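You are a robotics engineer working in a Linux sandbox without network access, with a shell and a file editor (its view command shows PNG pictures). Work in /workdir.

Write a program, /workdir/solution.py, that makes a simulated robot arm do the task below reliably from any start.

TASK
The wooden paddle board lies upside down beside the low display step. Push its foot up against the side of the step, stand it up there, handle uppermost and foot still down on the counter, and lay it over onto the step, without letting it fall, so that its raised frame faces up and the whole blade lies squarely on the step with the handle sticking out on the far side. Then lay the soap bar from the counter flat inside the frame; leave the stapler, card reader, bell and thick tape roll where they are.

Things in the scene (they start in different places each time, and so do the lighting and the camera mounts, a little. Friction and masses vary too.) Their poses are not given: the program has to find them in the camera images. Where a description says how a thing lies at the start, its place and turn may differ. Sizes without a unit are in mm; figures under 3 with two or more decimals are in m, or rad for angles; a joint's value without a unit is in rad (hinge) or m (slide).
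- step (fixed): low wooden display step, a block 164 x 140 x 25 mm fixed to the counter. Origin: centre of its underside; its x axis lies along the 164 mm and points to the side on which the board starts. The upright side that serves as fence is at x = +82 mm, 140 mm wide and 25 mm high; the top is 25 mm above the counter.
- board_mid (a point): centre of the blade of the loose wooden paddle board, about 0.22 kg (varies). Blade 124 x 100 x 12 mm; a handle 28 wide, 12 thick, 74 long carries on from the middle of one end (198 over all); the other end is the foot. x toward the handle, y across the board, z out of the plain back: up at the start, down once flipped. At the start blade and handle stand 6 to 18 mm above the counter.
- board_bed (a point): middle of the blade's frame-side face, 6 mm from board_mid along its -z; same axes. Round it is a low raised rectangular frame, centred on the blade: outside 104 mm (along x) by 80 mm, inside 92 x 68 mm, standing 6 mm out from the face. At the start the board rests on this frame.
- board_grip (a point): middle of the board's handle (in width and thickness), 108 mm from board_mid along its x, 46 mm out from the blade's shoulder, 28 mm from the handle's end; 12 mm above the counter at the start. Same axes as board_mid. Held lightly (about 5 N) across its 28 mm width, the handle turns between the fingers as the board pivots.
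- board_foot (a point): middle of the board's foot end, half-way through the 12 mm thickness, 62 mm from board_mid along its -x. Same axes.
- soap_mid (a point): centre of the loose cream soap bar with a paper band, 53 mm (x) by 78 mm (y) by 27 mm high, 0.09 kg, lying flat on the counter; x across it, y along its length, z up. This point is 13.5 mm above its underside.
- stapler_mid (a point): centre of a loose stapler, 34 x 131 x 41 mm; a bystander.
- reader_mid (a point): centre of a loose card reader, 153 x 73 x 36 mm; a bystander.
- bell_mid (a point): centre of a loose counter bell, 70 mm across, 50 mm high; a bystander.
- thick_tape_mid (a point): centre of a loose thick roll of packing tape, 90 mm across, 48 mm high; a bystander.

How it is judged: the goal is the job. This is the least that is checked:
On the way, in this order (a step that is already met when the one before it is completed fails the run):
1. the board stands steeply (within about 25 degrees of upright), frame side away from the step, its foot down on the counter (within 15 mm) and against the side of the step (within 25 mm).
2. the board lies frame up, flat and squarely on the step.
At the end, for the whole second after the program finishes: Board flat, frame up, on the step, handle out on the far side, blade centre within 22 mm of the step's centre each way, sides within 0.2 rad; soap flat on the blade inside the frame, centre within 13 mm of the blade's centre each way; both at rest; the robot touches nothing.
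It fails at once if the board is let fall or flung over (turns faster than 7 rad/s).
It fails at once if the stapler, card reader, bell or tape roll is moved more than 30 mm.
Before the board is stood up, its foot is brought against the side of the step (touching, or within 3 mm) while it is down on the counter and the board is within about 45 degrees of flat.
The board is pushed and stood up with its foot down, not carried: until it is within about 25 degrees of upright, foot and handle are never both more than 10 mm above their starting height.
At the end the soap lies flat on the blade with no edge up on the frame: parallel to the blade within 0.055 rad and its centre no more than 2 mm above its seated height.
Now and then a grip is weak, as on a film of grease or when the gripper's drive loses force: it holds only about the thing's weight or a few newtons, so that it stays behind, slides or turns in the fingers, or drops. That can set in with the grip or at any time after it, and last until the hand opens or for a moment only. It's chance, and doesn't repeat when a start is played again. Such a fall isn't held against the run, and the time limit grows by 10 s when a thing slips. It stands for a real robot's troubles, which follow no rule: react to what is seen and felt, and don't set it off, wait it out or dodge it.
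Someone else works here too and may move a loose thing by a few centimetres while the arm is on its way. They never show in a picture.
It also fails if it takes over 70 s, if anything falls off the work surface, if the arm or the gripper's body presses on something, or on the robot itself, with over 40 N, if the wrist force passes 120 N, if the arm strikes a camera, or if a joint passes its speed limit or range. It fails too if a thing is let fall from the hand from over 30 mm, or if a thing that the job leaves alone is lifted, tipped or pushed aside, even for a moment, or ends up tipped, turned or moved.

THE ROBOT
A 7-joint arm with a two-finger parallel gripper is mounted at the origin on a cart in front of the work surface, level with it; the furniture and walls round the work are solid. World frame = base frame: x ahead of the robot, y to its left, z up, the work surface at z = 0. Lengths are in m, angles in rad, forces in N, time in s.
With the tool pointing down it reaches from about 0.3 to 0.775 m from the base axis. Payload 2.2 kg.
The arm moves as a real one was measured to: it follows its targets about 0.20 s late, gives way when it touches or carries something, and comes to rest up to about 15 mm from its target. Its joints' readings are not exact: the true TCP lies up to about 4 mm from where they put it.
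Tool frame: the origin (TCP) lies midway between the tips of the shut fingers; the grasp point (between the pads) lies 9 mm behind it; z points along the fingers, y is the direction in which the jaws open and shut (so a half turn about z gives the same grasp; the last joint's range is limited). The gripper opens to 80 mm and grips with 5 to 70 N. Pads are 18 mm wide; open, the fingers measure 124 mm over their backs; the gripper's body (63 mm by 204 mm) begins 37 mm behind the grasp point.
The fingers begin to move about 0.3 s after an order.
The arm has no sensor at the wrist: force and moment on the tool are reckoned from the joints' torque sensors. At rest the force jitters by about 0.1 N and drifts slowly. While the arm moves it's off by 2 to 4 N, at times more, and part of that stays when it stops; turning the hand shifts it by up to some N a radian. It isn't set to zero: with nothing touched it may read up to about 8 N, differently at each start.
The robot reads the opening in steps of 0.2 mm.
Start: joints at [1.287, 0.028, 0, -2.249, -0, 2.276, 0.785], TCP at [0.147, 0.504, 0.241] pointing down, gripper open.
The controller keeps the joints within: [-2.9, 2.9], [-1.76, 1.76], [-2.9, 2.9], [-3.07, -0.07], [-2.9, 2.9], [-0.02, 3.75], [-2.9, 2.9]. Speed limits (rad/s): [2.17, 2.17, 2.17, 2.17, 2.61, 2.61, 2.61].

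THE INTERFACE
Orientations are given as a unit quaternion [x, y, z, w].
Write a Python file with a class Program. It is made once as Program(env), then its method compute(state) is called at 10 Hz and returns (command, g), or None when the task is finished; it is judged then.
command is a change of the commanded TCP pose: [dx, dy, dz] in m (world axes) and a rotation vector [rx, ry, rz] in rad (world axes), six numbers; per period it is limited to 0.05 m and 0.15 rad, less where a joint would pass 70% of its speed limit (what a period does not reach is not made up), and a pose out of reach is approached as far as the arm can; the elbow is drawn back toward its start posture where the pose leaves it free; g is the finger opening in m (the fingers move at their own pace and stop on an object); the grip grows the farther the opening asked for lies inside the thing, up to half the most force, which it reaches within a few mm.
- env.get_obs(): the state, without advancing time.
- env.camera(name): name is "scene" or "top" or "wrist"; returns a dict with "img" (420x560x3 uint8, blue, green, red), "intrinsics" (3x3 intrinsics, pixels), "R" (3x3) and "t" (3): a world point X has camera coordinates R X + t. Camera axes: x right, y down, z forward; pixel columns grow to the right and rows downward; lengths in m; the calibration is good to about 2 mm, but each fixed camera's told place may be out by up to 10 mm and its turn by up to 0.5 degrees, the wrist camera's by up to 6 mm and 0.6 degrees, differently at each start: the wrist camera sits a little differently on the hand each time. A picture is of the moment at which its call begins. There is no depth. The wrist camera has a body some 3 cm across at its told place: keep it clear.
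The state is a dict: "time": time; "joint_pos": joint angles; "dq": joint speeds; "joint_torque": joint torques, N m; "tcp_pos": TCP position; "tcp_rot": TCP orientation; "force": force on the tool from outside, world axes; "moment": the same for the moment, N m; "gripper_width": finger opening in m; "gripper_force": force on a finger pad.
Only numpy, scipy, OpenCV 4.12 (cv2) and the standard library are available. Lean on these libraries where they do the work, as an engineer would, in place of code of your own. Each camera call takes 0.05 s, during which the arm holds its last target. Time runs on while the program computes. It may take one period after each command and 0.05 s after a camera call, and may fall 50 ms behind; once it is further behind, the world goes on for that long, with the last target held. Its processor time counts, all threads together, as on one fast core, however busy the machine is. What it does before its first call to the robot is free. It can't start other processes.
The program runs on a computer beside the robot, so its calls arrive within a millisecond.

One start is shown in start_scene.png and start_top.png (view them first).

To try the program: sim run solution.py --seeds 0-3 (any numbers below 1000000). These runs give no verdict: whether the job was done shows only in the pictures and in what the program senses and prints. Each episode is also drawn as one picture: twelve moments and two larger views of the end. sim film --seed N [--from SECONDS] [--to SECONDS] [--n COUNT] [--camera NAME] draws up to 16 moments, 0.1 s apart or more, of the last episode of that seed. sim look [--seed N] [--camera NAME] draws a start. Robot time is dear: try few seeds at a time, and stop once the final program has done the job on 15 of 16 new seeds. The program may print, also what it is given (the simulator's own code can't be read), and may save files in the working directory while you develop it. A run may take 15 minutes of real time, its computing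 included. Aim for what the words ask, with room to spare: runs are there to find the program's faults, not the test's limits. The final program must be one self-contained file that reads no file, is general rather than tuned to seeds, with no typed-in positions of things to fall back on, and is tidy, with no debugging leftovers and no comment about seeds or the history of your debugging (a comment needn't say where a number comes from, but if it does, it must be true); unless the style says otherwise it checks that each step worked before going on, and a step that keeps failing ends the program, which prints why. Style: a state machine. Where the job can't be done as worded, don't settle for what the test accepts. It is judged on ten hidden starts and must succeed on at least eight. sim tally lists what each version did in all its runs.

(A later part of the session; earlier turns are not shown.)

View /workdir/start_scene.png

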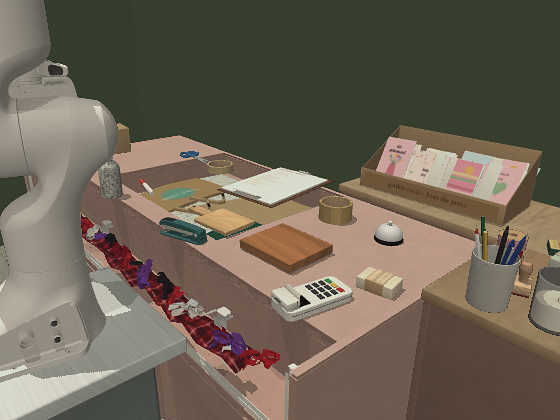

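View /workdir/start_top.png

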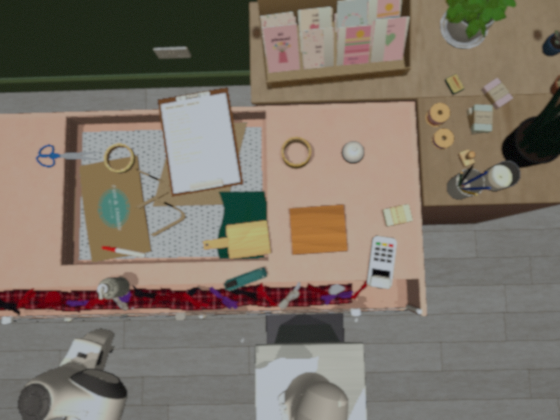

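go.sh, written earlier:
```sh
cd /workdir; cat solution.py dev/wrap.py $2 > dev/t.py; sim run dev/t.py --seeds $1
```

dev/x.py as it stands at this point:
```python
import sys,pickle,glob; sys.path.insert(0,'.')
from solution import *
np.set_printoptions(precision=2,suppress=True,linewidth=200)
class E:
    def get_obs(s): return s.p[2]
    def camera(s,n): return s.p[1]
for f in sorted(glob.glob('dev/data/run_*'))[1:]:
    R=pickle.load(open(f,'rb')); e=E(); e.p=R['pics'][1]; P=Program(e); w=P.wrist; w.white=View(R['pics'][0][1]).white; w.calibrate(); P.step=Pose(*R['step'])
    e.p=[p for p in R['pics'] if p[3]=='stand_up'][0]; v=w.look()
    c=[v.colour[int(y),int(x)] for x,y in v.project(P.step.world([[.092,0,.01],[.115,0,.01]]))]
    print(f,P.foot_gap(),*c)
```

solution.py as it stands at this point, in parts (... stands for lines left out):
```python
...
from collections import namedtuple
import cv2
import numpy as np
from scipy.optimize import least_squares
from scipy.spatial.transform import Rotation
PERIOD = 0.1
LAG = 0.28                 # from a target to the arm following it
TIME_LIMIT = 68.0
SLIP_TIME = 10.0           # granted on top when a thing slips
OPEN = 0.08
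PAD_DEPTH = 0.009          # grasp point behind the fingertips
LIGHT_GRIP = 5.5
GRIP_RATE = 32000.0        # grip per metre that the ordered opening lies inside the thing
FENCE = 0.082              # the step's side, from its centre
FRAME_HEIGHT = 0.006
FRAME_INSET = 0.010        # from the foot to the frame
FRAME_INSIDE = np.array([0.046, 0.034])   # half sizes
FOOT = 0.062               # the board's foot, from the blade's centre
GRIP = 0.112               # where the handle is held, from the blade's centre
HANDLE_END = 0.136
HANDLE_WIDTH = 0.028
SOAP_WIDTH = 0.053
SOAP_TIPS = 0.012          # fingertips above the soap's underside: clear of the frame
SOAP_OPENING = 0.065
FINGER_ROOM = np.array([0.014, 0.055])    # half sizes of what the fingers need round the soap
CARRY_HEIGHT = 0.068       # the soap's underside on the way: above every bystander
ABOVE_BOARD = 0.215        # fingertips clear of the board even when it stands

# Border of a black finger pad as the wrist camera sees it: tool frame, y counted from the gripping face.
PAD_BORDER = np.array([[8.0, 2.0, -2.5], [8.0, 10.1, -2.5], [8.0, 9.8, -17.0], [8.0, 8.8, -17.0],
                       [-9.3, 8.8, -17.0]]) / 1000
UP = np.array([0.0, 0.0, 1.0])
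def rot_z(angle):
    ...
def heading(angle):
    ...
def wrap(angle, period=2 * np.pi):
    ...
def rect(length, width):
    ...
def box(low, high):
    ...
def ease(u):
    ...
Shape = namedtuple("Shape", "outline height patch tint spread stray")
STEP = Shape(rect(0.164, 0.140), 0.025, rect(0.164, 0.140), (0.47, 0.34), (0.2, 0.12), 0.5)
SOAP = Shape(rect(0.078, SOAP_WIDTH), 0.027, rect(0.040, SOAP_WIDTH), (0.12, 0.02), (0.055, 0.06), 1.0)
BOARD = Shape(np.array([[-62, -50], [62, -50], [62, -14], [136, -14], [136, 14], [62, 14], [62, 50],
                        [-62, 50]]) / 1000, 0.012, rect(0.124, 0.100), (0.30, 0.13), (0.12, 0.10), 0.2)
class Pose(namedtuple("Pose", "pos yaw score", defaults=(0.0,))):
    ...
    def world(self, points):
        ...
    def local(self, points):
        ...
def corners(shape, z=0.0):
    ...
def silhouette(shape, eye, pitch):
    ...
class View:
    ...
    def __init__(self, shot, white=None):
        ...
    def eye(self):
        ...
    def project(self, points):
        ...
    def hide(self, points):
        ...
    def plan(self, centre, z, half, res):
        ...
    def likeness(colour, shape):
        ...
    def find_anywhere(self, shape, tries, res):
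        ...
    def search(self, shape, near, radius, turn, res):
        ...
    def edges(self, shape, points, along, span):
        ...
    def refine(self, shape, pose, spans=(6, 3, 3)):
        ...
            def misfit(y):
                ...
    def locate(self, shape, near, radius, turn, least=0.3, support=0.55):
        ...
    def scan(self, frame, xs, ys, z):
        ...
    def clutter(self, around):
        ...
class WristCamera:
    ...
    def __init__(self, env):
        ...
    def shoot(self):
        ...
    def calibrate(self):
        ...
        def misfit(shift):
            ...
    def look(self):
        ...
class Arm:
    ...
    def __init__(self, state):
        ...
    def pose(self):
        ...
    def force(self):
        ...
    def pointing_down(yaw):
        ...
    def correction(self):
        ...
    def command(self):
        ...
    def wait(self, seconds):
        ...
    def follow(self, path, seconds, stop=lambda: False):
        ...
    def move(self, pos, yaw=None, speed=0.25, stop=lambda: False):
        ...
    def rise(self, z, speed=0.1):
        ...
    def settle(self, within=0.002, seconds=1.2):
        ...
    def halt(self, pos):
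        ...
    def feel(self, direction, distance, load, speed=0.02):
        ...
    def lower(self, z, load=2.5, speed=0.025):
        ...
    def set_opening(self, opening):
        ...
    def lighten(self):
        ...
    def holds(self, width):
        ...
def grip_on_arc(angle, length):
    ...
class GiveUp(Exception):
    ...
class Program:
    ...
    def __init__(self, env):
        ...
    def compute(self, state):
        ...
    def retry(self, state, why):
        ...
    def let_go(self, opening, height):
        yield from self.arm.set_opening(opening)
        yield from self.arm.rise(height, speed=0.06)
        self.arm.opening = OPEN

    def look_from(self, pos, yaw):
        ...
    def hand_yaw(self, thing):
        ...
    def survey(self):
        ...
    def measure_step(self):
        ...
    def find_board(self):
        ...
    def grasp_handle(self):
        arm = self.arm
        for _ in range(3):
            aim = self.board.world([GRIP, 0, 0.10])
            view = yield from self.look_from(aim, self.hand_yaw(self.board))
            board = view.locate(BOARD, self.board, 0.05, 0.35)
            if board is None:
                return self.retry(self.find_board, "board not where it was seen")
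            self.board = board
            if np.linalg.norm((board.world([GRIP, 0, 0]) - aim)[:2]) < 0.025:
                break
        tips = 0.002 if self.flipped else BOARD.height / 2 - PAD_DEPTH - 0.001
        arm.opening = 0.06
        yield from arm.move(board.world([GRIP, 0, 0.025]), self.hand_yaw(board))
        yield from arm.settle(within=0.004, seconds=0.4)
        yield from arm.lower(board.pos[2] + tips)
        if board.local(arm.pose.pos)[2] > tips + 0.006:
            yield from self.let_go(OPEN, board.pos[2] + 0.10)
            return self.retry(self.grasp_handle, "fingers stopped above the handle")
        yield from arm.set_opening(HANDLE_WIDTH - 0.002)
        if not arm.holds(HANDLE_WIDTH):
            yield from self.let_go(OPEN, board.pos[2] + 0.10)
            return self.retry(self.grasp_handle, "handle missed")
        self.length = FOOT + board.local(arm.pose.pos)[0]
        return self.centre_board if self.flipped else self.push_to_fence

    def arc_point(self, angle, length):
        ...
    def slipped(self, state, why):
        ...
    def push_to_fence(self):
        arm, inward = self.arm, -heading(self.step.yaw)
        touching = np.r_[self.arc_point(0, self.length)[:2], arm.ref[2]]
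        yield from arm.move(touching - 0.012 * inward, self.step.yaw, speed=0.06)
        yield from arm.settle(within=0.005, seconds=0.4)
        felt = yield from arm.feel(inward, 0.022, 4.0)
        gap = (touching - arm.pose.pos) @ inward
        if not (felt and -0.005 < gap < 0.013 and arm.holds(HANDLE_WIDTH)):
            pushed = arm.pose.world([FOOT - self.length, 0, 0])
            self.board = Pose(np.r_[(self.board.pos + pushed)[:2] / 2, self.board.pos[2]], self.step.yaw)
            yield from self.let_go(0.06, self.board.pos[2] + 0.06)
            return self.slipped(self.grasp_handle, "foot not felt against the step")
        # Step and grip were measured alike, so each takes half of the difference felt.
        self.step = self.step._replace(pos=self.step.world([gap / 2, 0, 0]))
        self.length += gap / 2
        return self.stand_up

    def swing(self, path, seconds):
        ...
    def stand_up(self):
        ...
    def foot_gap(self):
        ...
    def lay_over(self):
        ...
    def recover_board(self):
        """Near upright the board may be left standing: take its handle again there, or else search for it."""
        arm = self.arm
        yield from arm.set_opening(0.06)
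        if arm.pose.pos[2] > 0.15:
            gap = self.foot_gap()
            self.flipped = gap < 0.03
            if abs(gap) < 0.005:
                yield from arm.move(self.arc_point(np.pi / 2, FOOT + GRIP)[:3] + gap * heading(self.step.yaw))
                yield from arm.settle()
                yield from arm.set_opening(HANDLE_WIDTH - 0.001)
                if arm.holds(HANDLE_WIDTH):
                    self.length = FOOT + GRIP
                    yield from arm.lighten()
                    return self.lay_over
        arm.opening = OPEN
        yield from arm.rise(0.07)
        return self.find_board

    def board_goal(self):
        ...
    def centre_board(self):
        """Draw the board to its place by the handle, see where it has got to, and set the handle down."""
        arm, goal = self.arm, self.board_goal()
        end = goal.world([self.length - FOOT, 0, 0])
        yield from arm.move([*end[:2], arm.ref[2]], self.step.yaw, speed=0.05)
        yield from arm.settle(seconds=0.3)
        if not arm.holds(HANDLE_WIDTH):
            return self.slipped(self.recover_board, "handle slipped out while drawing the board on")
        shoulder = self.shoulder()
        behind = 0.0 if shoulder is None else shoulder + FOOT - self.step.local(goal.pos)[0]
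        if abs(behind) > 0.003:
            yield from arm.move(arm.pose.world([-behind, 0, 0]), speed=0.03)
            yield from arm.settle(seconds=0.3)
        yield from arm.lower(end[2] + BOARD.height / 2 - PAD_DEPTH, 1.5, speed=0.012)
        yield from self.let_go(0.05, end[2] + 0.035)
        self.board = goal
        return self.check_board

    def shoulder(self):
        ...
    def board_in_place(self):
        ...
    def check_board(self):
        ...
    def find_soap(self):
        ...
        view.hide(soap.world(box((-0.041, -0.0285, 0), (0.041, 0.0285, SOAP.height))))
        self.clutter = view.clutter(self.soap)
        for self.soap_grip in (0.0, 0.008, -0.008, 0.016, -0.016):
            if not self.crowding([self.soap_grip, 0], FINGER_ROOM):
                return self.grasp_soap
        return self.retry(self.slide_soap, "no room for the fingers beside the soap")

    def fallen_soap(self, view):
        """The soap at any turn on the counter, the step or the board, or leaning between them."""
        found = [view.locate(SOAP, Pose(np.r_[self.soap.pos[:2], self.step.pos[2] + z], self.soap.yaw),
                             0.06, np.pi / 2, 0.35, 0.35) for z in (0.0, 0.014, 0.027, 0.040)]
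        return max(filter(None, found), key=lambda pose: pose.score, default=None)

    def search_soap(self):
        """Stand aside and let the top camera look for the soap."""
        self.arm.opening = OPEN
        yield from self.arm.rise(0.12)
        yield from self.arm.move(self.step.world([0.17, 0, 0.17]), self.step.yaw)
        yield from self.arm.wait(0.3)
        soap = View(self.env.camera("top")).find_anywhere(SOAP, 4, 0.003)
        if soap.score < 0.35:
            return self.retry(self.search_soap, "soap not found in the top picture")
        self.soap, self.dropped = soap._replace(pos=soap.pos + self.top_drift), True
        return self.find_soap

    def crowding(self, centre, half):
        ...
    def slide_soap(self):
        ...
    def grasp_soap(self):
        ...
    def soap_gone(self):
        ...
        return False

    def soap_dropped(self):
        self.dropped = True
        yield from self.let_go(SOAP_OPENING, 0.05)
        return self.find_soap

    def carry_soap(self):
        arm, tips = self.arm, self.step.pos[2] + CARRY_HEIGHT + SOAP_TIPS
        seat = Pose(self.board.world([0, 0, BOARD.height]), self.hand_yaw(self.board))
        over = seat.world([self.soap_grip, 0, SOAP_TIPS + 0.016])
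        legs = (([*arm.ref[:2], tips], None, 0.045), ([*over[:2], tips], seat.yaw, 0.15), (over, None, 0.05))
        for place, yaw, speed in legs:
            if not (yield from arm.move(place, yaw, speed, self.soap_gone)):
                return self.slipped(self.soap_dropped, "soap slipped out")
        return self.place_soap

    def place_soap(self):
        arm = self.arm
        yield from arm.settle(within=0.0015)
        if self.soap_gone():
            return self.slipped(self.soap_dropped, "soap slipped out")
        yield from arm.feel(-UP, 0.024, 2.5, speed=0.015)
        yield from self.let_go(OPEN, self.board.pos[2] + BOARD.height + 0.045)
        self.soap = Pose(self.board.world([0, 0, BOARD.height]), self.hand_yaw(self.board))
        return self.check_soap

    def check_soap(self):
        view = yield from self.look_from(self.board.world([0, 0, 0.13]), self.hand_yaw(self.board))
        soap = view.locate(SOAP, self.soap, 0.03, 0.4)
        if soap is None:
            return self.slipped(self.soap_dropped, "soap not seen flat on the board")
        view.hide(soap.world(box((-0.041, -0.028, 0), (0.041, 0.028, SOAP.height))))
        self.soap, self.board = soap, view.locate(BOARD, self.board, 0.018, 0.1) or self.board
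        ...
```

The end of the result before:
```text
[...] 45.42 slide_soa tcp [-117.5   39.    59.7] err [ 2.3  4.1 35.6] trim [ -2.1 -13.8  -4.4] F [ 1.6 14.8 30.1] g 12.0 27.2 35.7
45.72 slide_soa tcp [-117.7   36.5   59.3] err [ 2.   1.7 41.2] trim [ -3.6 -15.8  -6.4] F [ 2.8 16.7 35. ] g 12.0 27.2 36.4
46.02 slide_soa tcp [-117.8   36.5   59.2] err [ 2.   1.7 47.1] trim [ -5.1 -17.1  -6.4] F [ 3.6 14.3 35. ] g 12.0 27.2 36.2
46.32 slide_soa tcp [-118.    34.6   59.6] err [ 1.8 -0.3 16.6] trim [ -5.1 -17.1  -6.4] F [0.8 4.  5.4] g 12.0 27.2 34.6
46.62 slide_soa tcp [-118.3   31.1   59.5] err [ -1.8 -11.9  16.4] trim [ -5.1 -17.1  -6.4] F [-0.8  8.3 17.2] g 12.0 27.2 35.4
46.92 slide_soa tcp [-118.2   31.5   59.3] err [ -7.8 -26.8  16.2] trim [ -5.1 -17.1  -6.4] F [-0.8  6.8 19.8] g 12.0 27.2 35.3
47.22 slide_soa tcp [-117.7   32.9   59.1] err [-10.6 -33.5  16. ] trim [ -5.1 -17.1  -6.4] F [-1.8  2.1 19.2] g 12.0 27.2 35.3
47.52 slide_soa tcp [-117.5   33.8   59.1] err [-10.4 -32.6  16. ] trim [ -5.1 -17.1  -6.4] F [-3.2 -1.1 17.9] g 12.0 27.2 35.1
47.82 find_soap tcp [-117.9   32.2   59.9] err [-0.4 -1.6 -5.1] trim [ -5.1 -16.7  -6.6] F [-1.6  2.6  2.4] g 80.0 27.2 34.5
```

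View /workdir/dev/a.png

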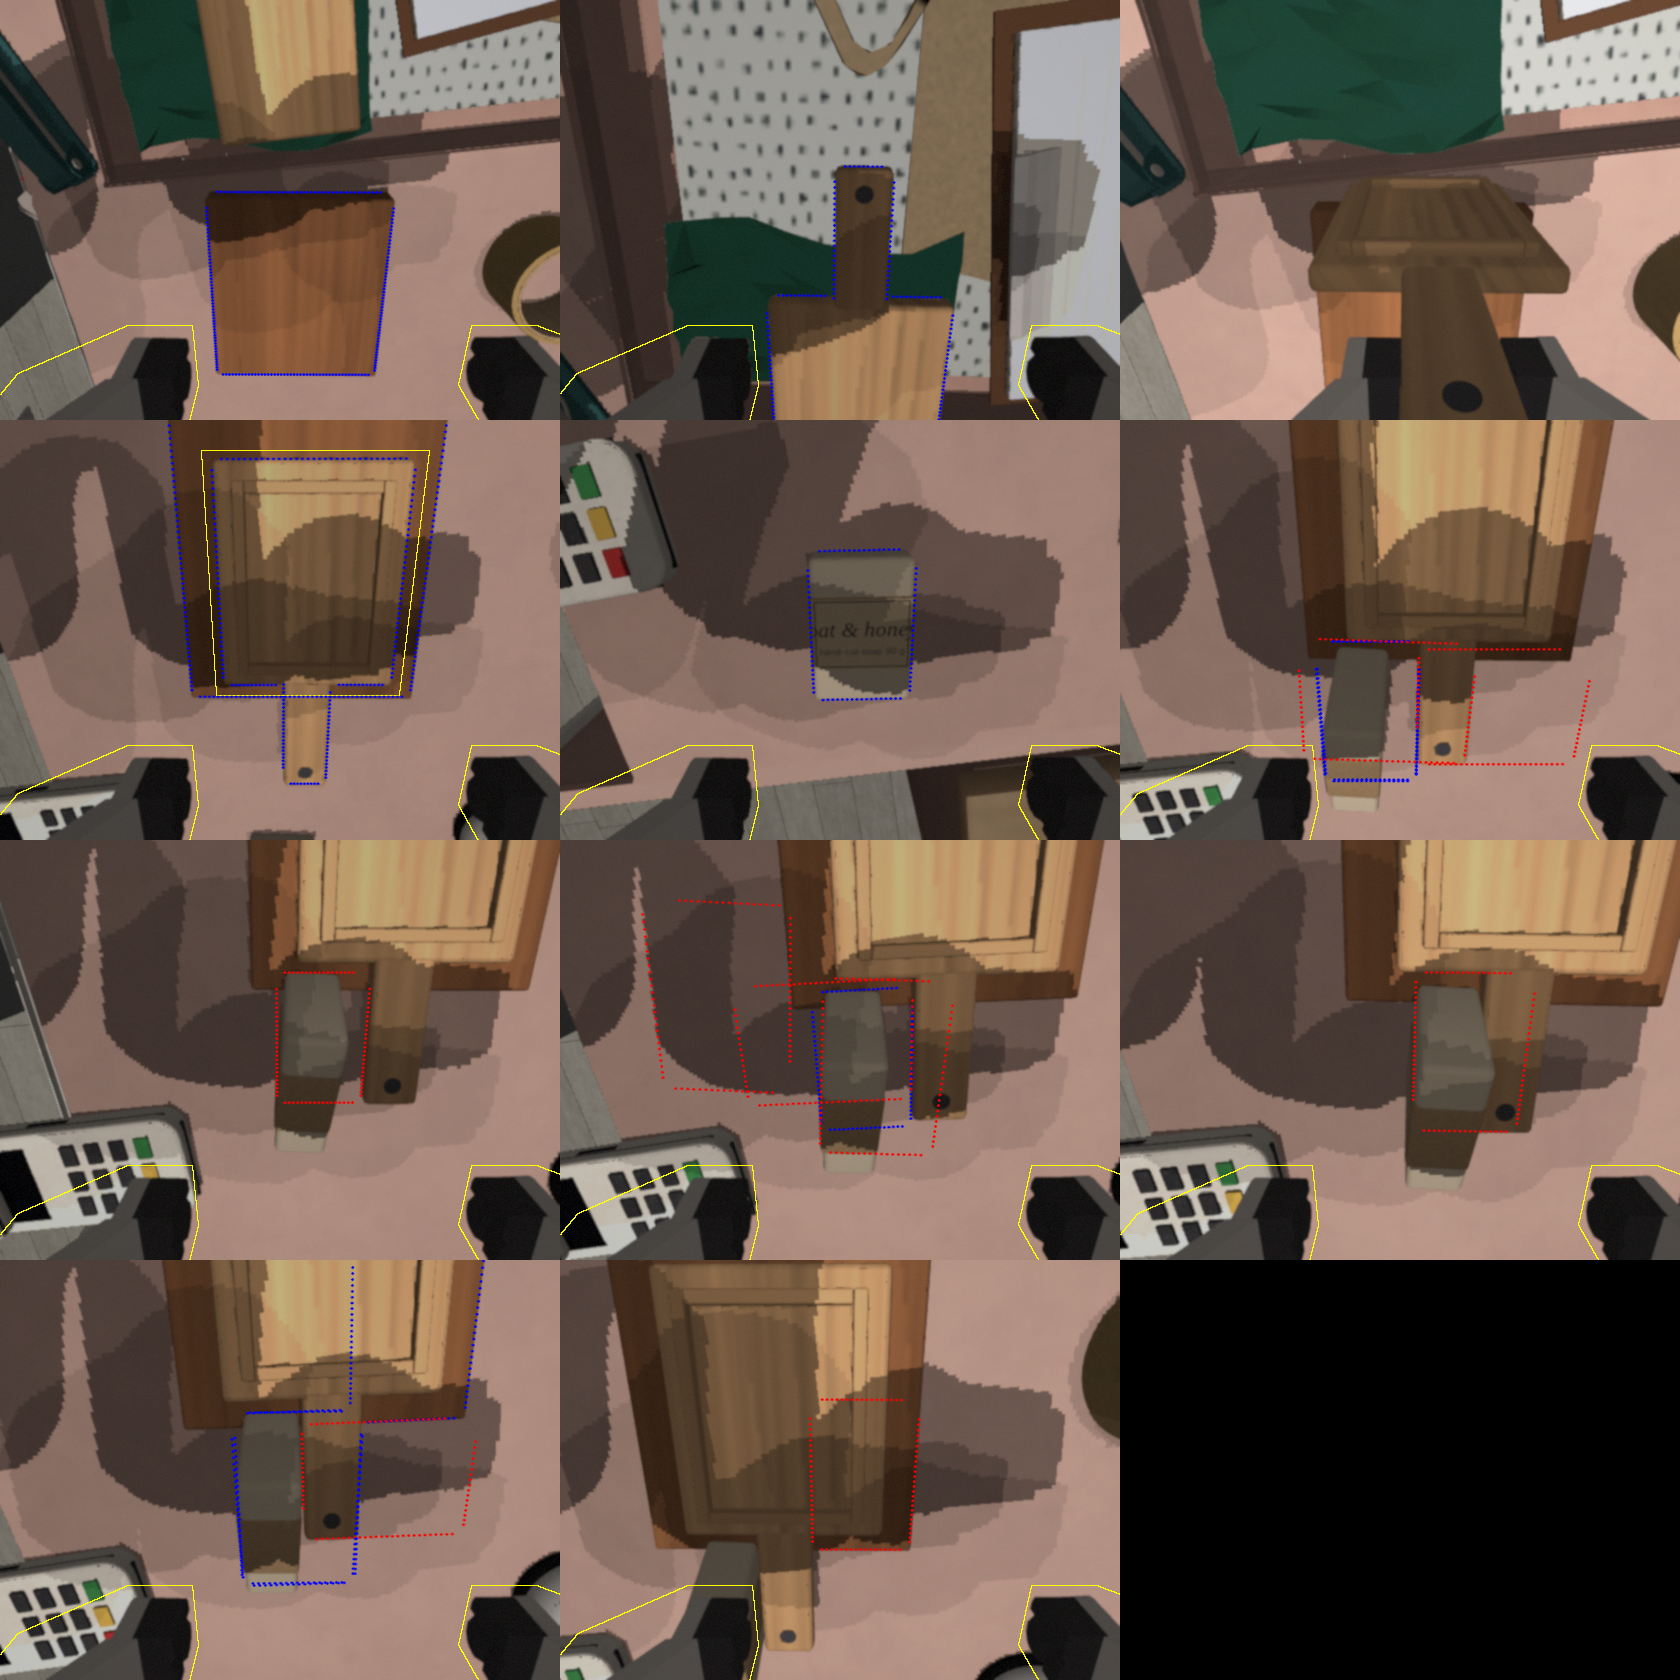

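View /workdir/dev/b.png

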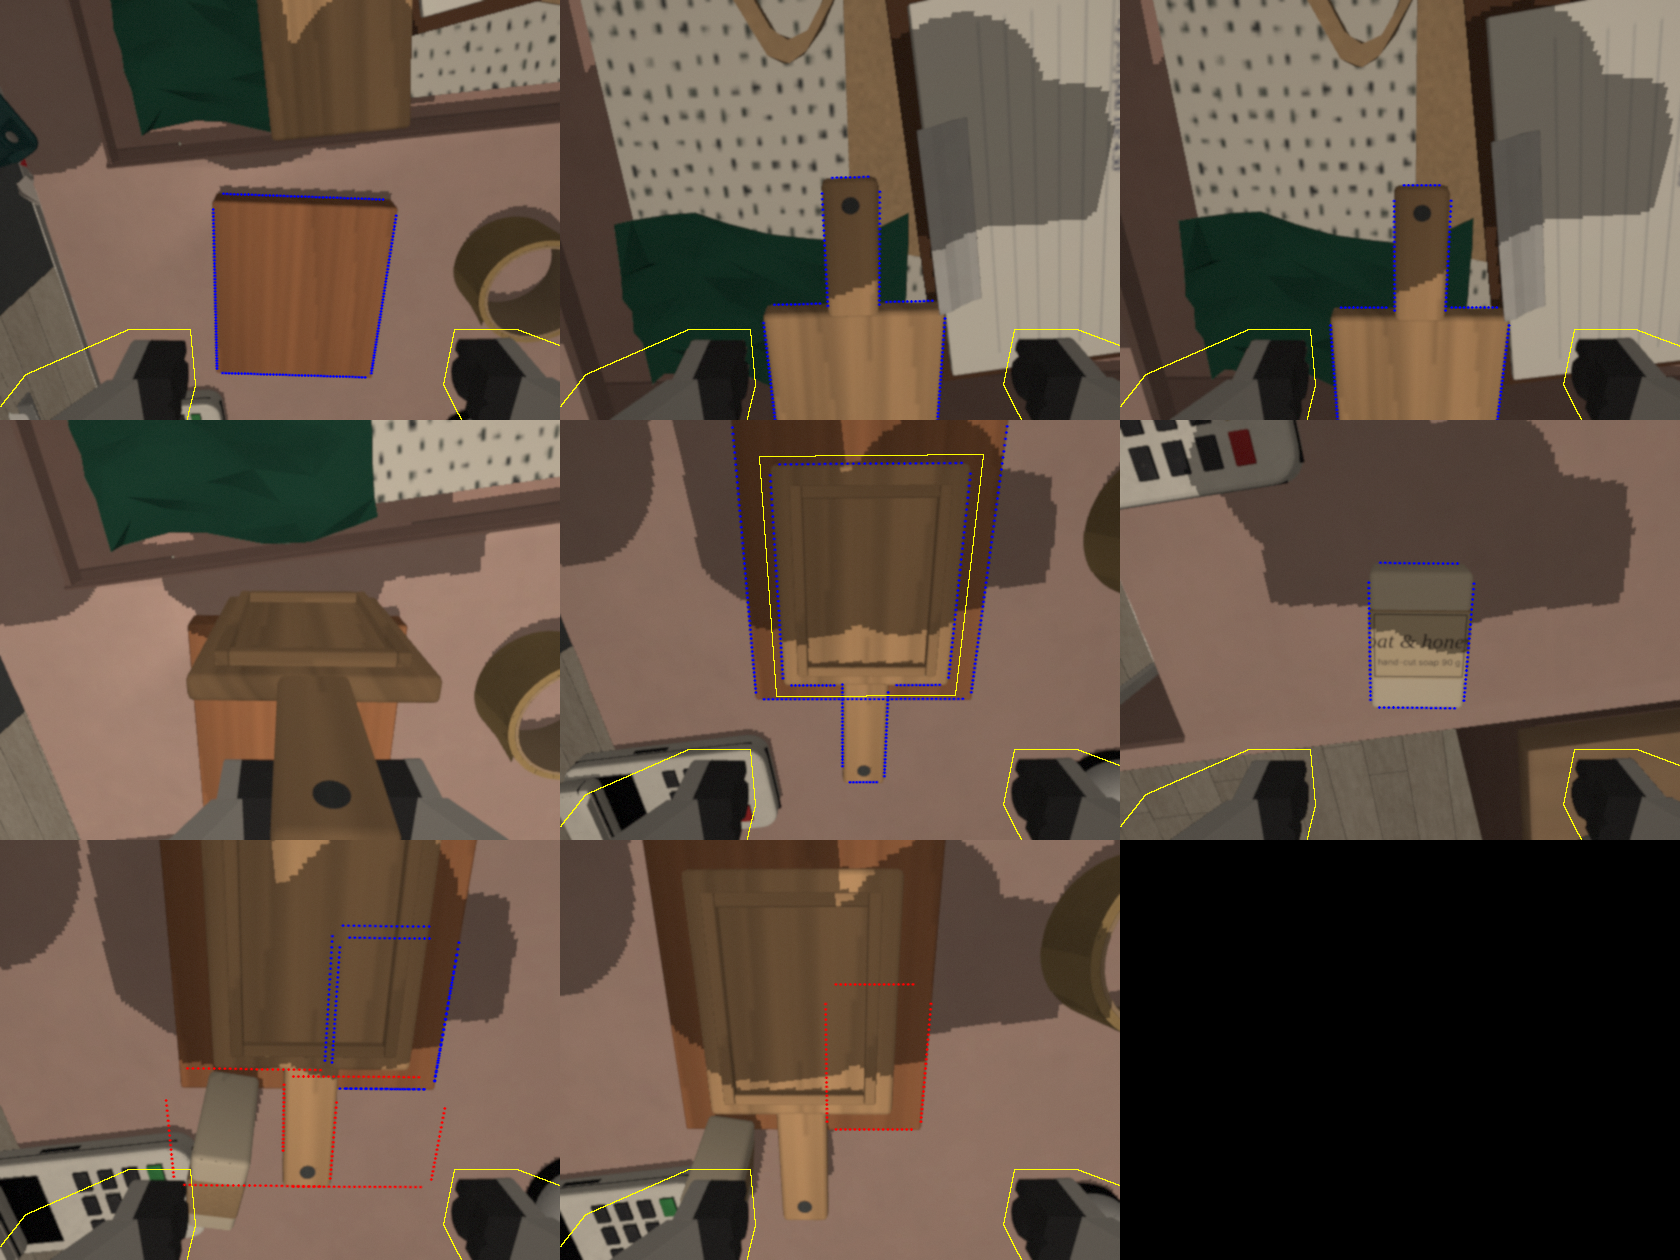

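```bash
cd /workdir && python3 - <<'E'
exec(open('/workdir/dev/ed.py').read())
rep("HANDLE_WIDTH = 0.028\n","HANDLE_WIDTH = 0.028\nHANDLE_OPENING = 0.043\n")
rep("        arm.opening = 0.06\n","        arm.opening = HANDLE_OPENING\n")
s=s.replace("self.let_go(OPEN, board.pos[2] + 0.10)","self.let_go(HANDLE_OPENING, board.pos[2] + 0.03)")
rep("self.let_go(0.06, self.board.pos[2] + 0.06)","self.let_go(HANDLE_OPENING, self.board.pos[2] + 0.03)")
rep("self.let_go(0.05, end[2] + 0.035)","self.let_go(HANDLE_OPENING, end[2] + 0.035)")
rep("        yield from arm.set_opening(0.06)\n","        yield from arm.set_opening(HANDLE_OPENING)\n")
rep("        arm.opening = OPEN\n        yield from arm.rise(0.07)\n","        yield from arm.rise(0.07)\n        arm.opening = OPEN\n")
between("    def fallen_soap","    def search_soap",'''    def fallen_soap(self, view):
        """The soap, broad face up and at any turn, on the counter, the step or the board or leaning between them."""
        def plausible(soap):
            top = view.scan(soap, np.linspace(-0.03, 0.03, 13), [-0.018, 0, 0.018], SOAP.height)
            return self.step.local(soap.pos)[2] > -0.008 and np.mean(top[:, 1] < 0.09) > 0.75

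        found = [view.locate(SOAP, Pose(np.r_[self.soap.pos[:2], self.step.pos[2] + z], self.soap.yaw),
                             0.06, np.pi / 2, 0.4, 0.45) for z in (0.0, 0.014, 0.027, 0.040)]
        return max(filter(plausible, filter(None, found)), key=lambda pose: pose.score, default=None)

''')
between("    def carry_soap","    def place_soap",'''    def carry_soap(self):
        """Up, across in a curve that passes beside the handle, and down to just above the frame."""
        arm, height = self.arm, self.step.pos[2] + CARRY_HEIGHT + SOAP_TIPS
        seat = self.seat()
        over = seat.world([self.soap_grip, 0, SOAP_TIPS + 0.016])
        start, end = np.r_[arm.ref[:2], height, arm.ref[3]], np.r_[over[:2], height, seat.yaw]
        x, y, _ = seat.local(start[:3])
        bend = np.r_[seat.world([x / 3, np.copysign(0.1, y) * (x < -0.12), 0])[:2], end[2:]]
        legs = (arm.move(start[:3], speed=0.045, stop=self.soap_gone),
                arm.follow(lambda u: (1 - u) ** 2 * start + 2 * u * (1 - u) * bend + u * u * end,
                           0.5 + max(np.hypot(x, y) / 0.15, abs(end[3] - start[3]) / 0.5), self.soap_gone),
                arm.move(over, speed=0.05, stop=self.soap_gone))
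        for leg in legs:
            if not (yield from leg):
                return self.slipped(self.soap_dropped, "soap slipped out")
        return self.place_soap

    def seat(self):
        """Where the soap is to lie."""
        return Pose(self.board.world([0, 0, BOARD.height]), self.hand_yaw(self.board))

''')
rep('''        yield from self.let_go(OPEN, self.board.pos[2] + BOARD.height + 0.045)
        self.soap = Pose(self.board.world([0, 0, BOARD.height]), self.hand_yaw(self.board))
''','''        self.soap = self.seat()
        yield from self.let_go(OPEN, self.soap.pos[2] + 0.045)
''')
save()
E
cat > dev/x.py <<'E'
import sys,pickle,glob; sys.path.insert(0,'.')
from solution import *
np.set_printoptions(precision=2,suppress=True,linewidth=200)
class E:
    def get_obs(s): return s.p[2]
    def camera(s,n): return s.p[1]
for f in sorted(glob.glob('dev/data/run_*'))[1:]:
    R=pickle.load(open(f,'rb')); e=E(); e.p=R['pics'][1]; P=Program(e); w=P.wrist; w.white=View(R['pics'][0][1]).white; w.calibrate(); P.step=Pose(*R['step']); o=[]
    for e.p in [p for p in R['pics'] if p[3] in('find_soap','check_soap')][:4]:
        v=w.look(); P.soap=Pose(np.array(e.p[2]['tcp_pos']),1.5); r=P.fallen_soap(v)
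        o.append(r and f"z{r.pos[2]*1000:.0f} s{r.score:.2f} P{np.percentile(v.scan(r,np.linspace(-.03,.03,13),[-.018,0,.018],.027)[:,1],75):.2f}")
    print(f[-13:],o)
E
python3 dev/x.py; bash dev/go.sh 7,10 dev/i2.py
```

```text
19646_503.pkl ['z-1 s0.77 P0.05', 'z37 s0.81 P0.05', 'z37 s0.84 P0.05', 'z36 s0.84 P0.05']
19754_503.pkl ['z-1 s0.77 P0.05', 'z35 s0.83 P0.05']
19755_541.pkl [None, 'z7 s0.46 P0.09']
19756_502.pkl ['z-2 s0.76 P0.08', 'z34 s0.83 P0.07']
19858_485.pkl [None, None]
19861_524.pkl ['z-1 s0.70 P0.08', 'z35 s0.81 P0.09']
19864_571.pkl [None, None]
19866_471.pkl [None, None, None, None]
20073_502.pkl [None, None, None]
20191_540.pkl ['z-1 s0.70 P0.05', 'z-1 s0.76 P0.06', 'z29 s0.87 P0.05']
20242_534.pkl ['z-2 s0.69 P0.09', 'z44 s0.72 P0.09', 'z3 s0.54 P0.08']
20244_525.pkl [None, 'z43 s0.77 P0.07', 'z-6 s0.44 P0.03', 'z2 s0.57 P0.03']
20307_540.pkl ['z-1 s0.75 P0.07', None, None]
20318_544.pkl [None, None, None, None]
20400_496.pkl ['z-1 s0.65 P0.07', 'z-1 s0.73 P0.07', 'z35 s0.75 P0.07']
seed 7: ran (48.23 s, 4.17 s of it while the program computed)
  peaks (forces smoothed over 0.04 s; joint_speed as a share of its limit): {'wrist_N': 8.3, 'joint_speed': 0.34}
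  printed:
      3.7 step [545.1232 10.5729 -0.3647] 1.457 sc 1.07 sup 1.00 d=[ 1.1232 -5.4271 -0.3647] -0.002
      5.6 board [549.3087 202.3704  7.1362] 1.587 sc 0.61 sup 1.00 d=[-1.0877 6.9922 1.5009] -0.014
       16.6 foot gap 1 length 174.8 fence 2.8
       21.7 shoulder -0.05299999999999998
      26.1 board [546.7354  9.3378 25.6096] 4.607 sc 0.79 sup 1.00 d=[ 1.2889 -4.059  0.9744] 0.009
      26.1 step [544.71  13.8662 -1.0497] 1.461 sc 0.34 sup 1.00 d=[-0.7366 0.4694 -0.6849] 0.004
      27.9 soap [ 503.245 -241.7087  -1.4833] 1.439 sc 0.62 sup 1.00 d=[-1.8782 3.7185 -1.1185] 0.026
    INJECT edge 33.9917
    34.7 s: soap slipped out; trying again.
      36.5 soap [ 478.8303 -102.342  -0.8865] 1.497 sc 0.60 sup 0.89 d=[ -5.197 -31.0966  0.1632] 0.034
      36.5 soap [483.0515 -94.3857  2.6276] -0.095 sc 0.46 sup 0.66 d=[ -0.9758 -23.1402 -10.3227] -1.557
      36.5 soap NONE [481.6337 -96.6336 31.243 ] 1.493 sc 0.40 sup 0.48 d=[ -2.3936 -25.3882  5.2927] 0.031
      36.5 soap [482.9405 -91.6131 45.8161] 1.485 sc 0.44 sup 0.55 d=[ -1.0868 -20.3676  6.8658] 0.023
    36.5 s: soap not where it was expected; trying again.
      41.1 soap [ 478.755 -103.774  -3.5698] -1.645 sc 0.60 sup 0.98 d=[ 0.6319 1.6531 -2.5201] -0.074
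      41.1 soap [479.846 -88.891  12.5058] -0.104 sc 0.49 sup 0.69 d=[ 1.7228 16.5361 -0.4446] 1.467
      41.1 soap NONE [475.3511 -88.1009 25.8972] -0.047 sc 0.40 sup 0.44 d=[-2.7721 17.3262 -0.0531] 1.523
      41.1 soap NONE [468.9098 -83.9275 46.5787] -3.173 sc 0.41 sup 0.33 d=[-9.2134 21.4996 7.6283] -1.602
    41.1 s: soap not where it was expected; trying again.
      45.9 soap [ 478.7281 -103.8166  -3.5997] -1.644 sc 0.61 sup 0.94 d=[ 0.6049 1.6106 -2.55 ] -0.073
      45.9 soap [479.779 -88.887  12.6892] -0.104 sc 0.49 sup 0.69 d=[ 1.6559 16.5402 -0.2611] 1.466
      45.9 soap NONE [473.6089 -86.4306 31.6812] -0.058 sc 0.40 sup 0.42 d=[-4.5143 18.9965 5.7309] 1.512
      45.9 soap [469.9232 -84.1834 43.1318] -3.195 sc 0.41 sup 0.45 d=[-8.2  21.2437 4.1815] -1.625
    Stopped: soap not where it was expected, three times.
    measure_step@0.0 grasp_handle@3.7 push_to_fence@9.0 stand_up@11.6 lay_over@16.6 centre_board@20.7 check_board@25.0 find_soap@26.1 grasp_soap@27.9 carry_soap@31.6 soap_dropped@34.7 find_soap@35.3 search_soap@36.5 find_soap@38.8 search_soap@41.1 find_soap@43.6
    tag 20604_544 board in step [-4.2788 -2.5101 26.6593] 0.005 soap in board [121.3479 -56.1545 -25.9744] 0.105
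seed 10: stopped at 70.00 s: out of time (70.0 s, 2.22 s of it while the program computed)
  peaks (forces smoothed over 0.04 s; joint_speed as a share of its limit): {'wrist_N': 12.31, 'joint_speed': 0.35}
  printed:
      3.7 step [540.4778 -6.6016 -0.1487] 1.423 sc 1.05 sup 1.00 d=[ 4.4778 -6.6016 -0.1487] -0.035
      5.5 board [581.2835 188.845  8.6484] 1.557 sc 0.58 sup 0.99 d=[-0.4676 6.6413 2.7972] 0.027
       16.7 foot gap -0 length 174.1 fence 2.3
       21.7 shoulder -0.05199999999999998
      26.3 board [540.7937 -6.8359 26.0556] 4.572 sc 0.90 sup 1.00 d=[-0.0159 -2.4698 1.2043] 0.007
      26.3 step [540.9956 -3.765  0.0981] 1.426 sc 0.49 sup 1.00 d=[0.1861 0.6011 0.2468] 0.003
      28.1 soap [ 496.5225 -278.118  -0.8479] 1.405 sc 0.76 sup 1.00 d=[ 0.0447 0.4835 -0.6992] -0.009
    INJECT edge 34.35
    35.0 s: soap slipped out; trying again.
      36.9 soap [ 458.8638 -135.3628  1.6132] -0.146 sc 0.53 sup 0.58 d=[-21.0797 -57.0601  1.5151] -1.575
      36.9 soap [ 470.4196 -109.421  19.1608] 1.423 sc 0.57 sup 0.84 d=[ -9.5238 -31.1183  5.0628] -0.005
      36.9 soap [ 471.1692 -103.2893  25.5389] 1.421 sc 0.70 sup 0.75 d=[ -8.7742 -24.9865 -1.5591] -0.007
      36.9 soap [466.8164 -89.2115 38.591 ] -0.130 sc 0.47 sup 0.64 d=[-13.127 -10.9088 -1.5071] -1.559
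      38.6 soap [ 470.6627 -108.4473  20.3397] 1.423 sc 0.70 sup 0.97 d=[-0.5065 -5.158 -5.1992] 0.002
      51.3 soap [543.9024 -4.5979 39.362 ] 1.442 sc 0.83 sup 1.00 d=[3.1087 2.238 1.3064] 0.011
      51.3 board [548.6548 -9.383  26.3184] 4.466 sc 0.67 sup 0.99 d=[ 7.8611 -2.5471 0.2628] -0.106
    51.3 s: soap not inside the frame; trying again.
      62.3 soap [548.4192 -9.5961 35.3648] 1.316 sc 0.86 sup 1.00 d=[-0.2355 -0.2131 -2.9536] -0.009
      62.3 board [548.8124 -9.3615 26.0761] 4.465 sc 0.68 sup 1.00 d=[ 0.1576 0.0215 -0.2423] -0.001
    62.3 s: board moved while the soap was laid in; trying again.
      63.7 board [549.0096 -9.5249 25.2789] 4.465 sc 0.39 sup 1.00 d=[ 0.1972 -0.1635 -0.7972] 0.000
       67.6 shoulder -0.04699999999999997
    measure_step@0.0 grasp_handle@3.7 push_to_fence@9.0 stand_up@11.9 lay_over@16.7 centre_board@20.7 check_board@24.9 find_soap@26.3 grasp_soap@28.1 carry_soap@31.8 soap_dropped@35.0 find_soap@35.6 grasp_soap@38.6 carry_soap@42.7 place_soap@45.5 check_soap@50.0 grasp_soap@51.3 carry_soap@55.2 place_soap@57.0 check_soap@61.0 grasp_handle@62.3 centre_board@66.8
    tag 20616_540 board in step [-4.5467 -8.7594 25.1809] -0.103 soap in board [ 0.2134 -0.555  10.0858] -0.008
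seed 7 drawn, picture: /workdir/pics/film_25_7.png
seed 10 drawn, picture: /workdir/pics/film_25_10.png
2 run
```

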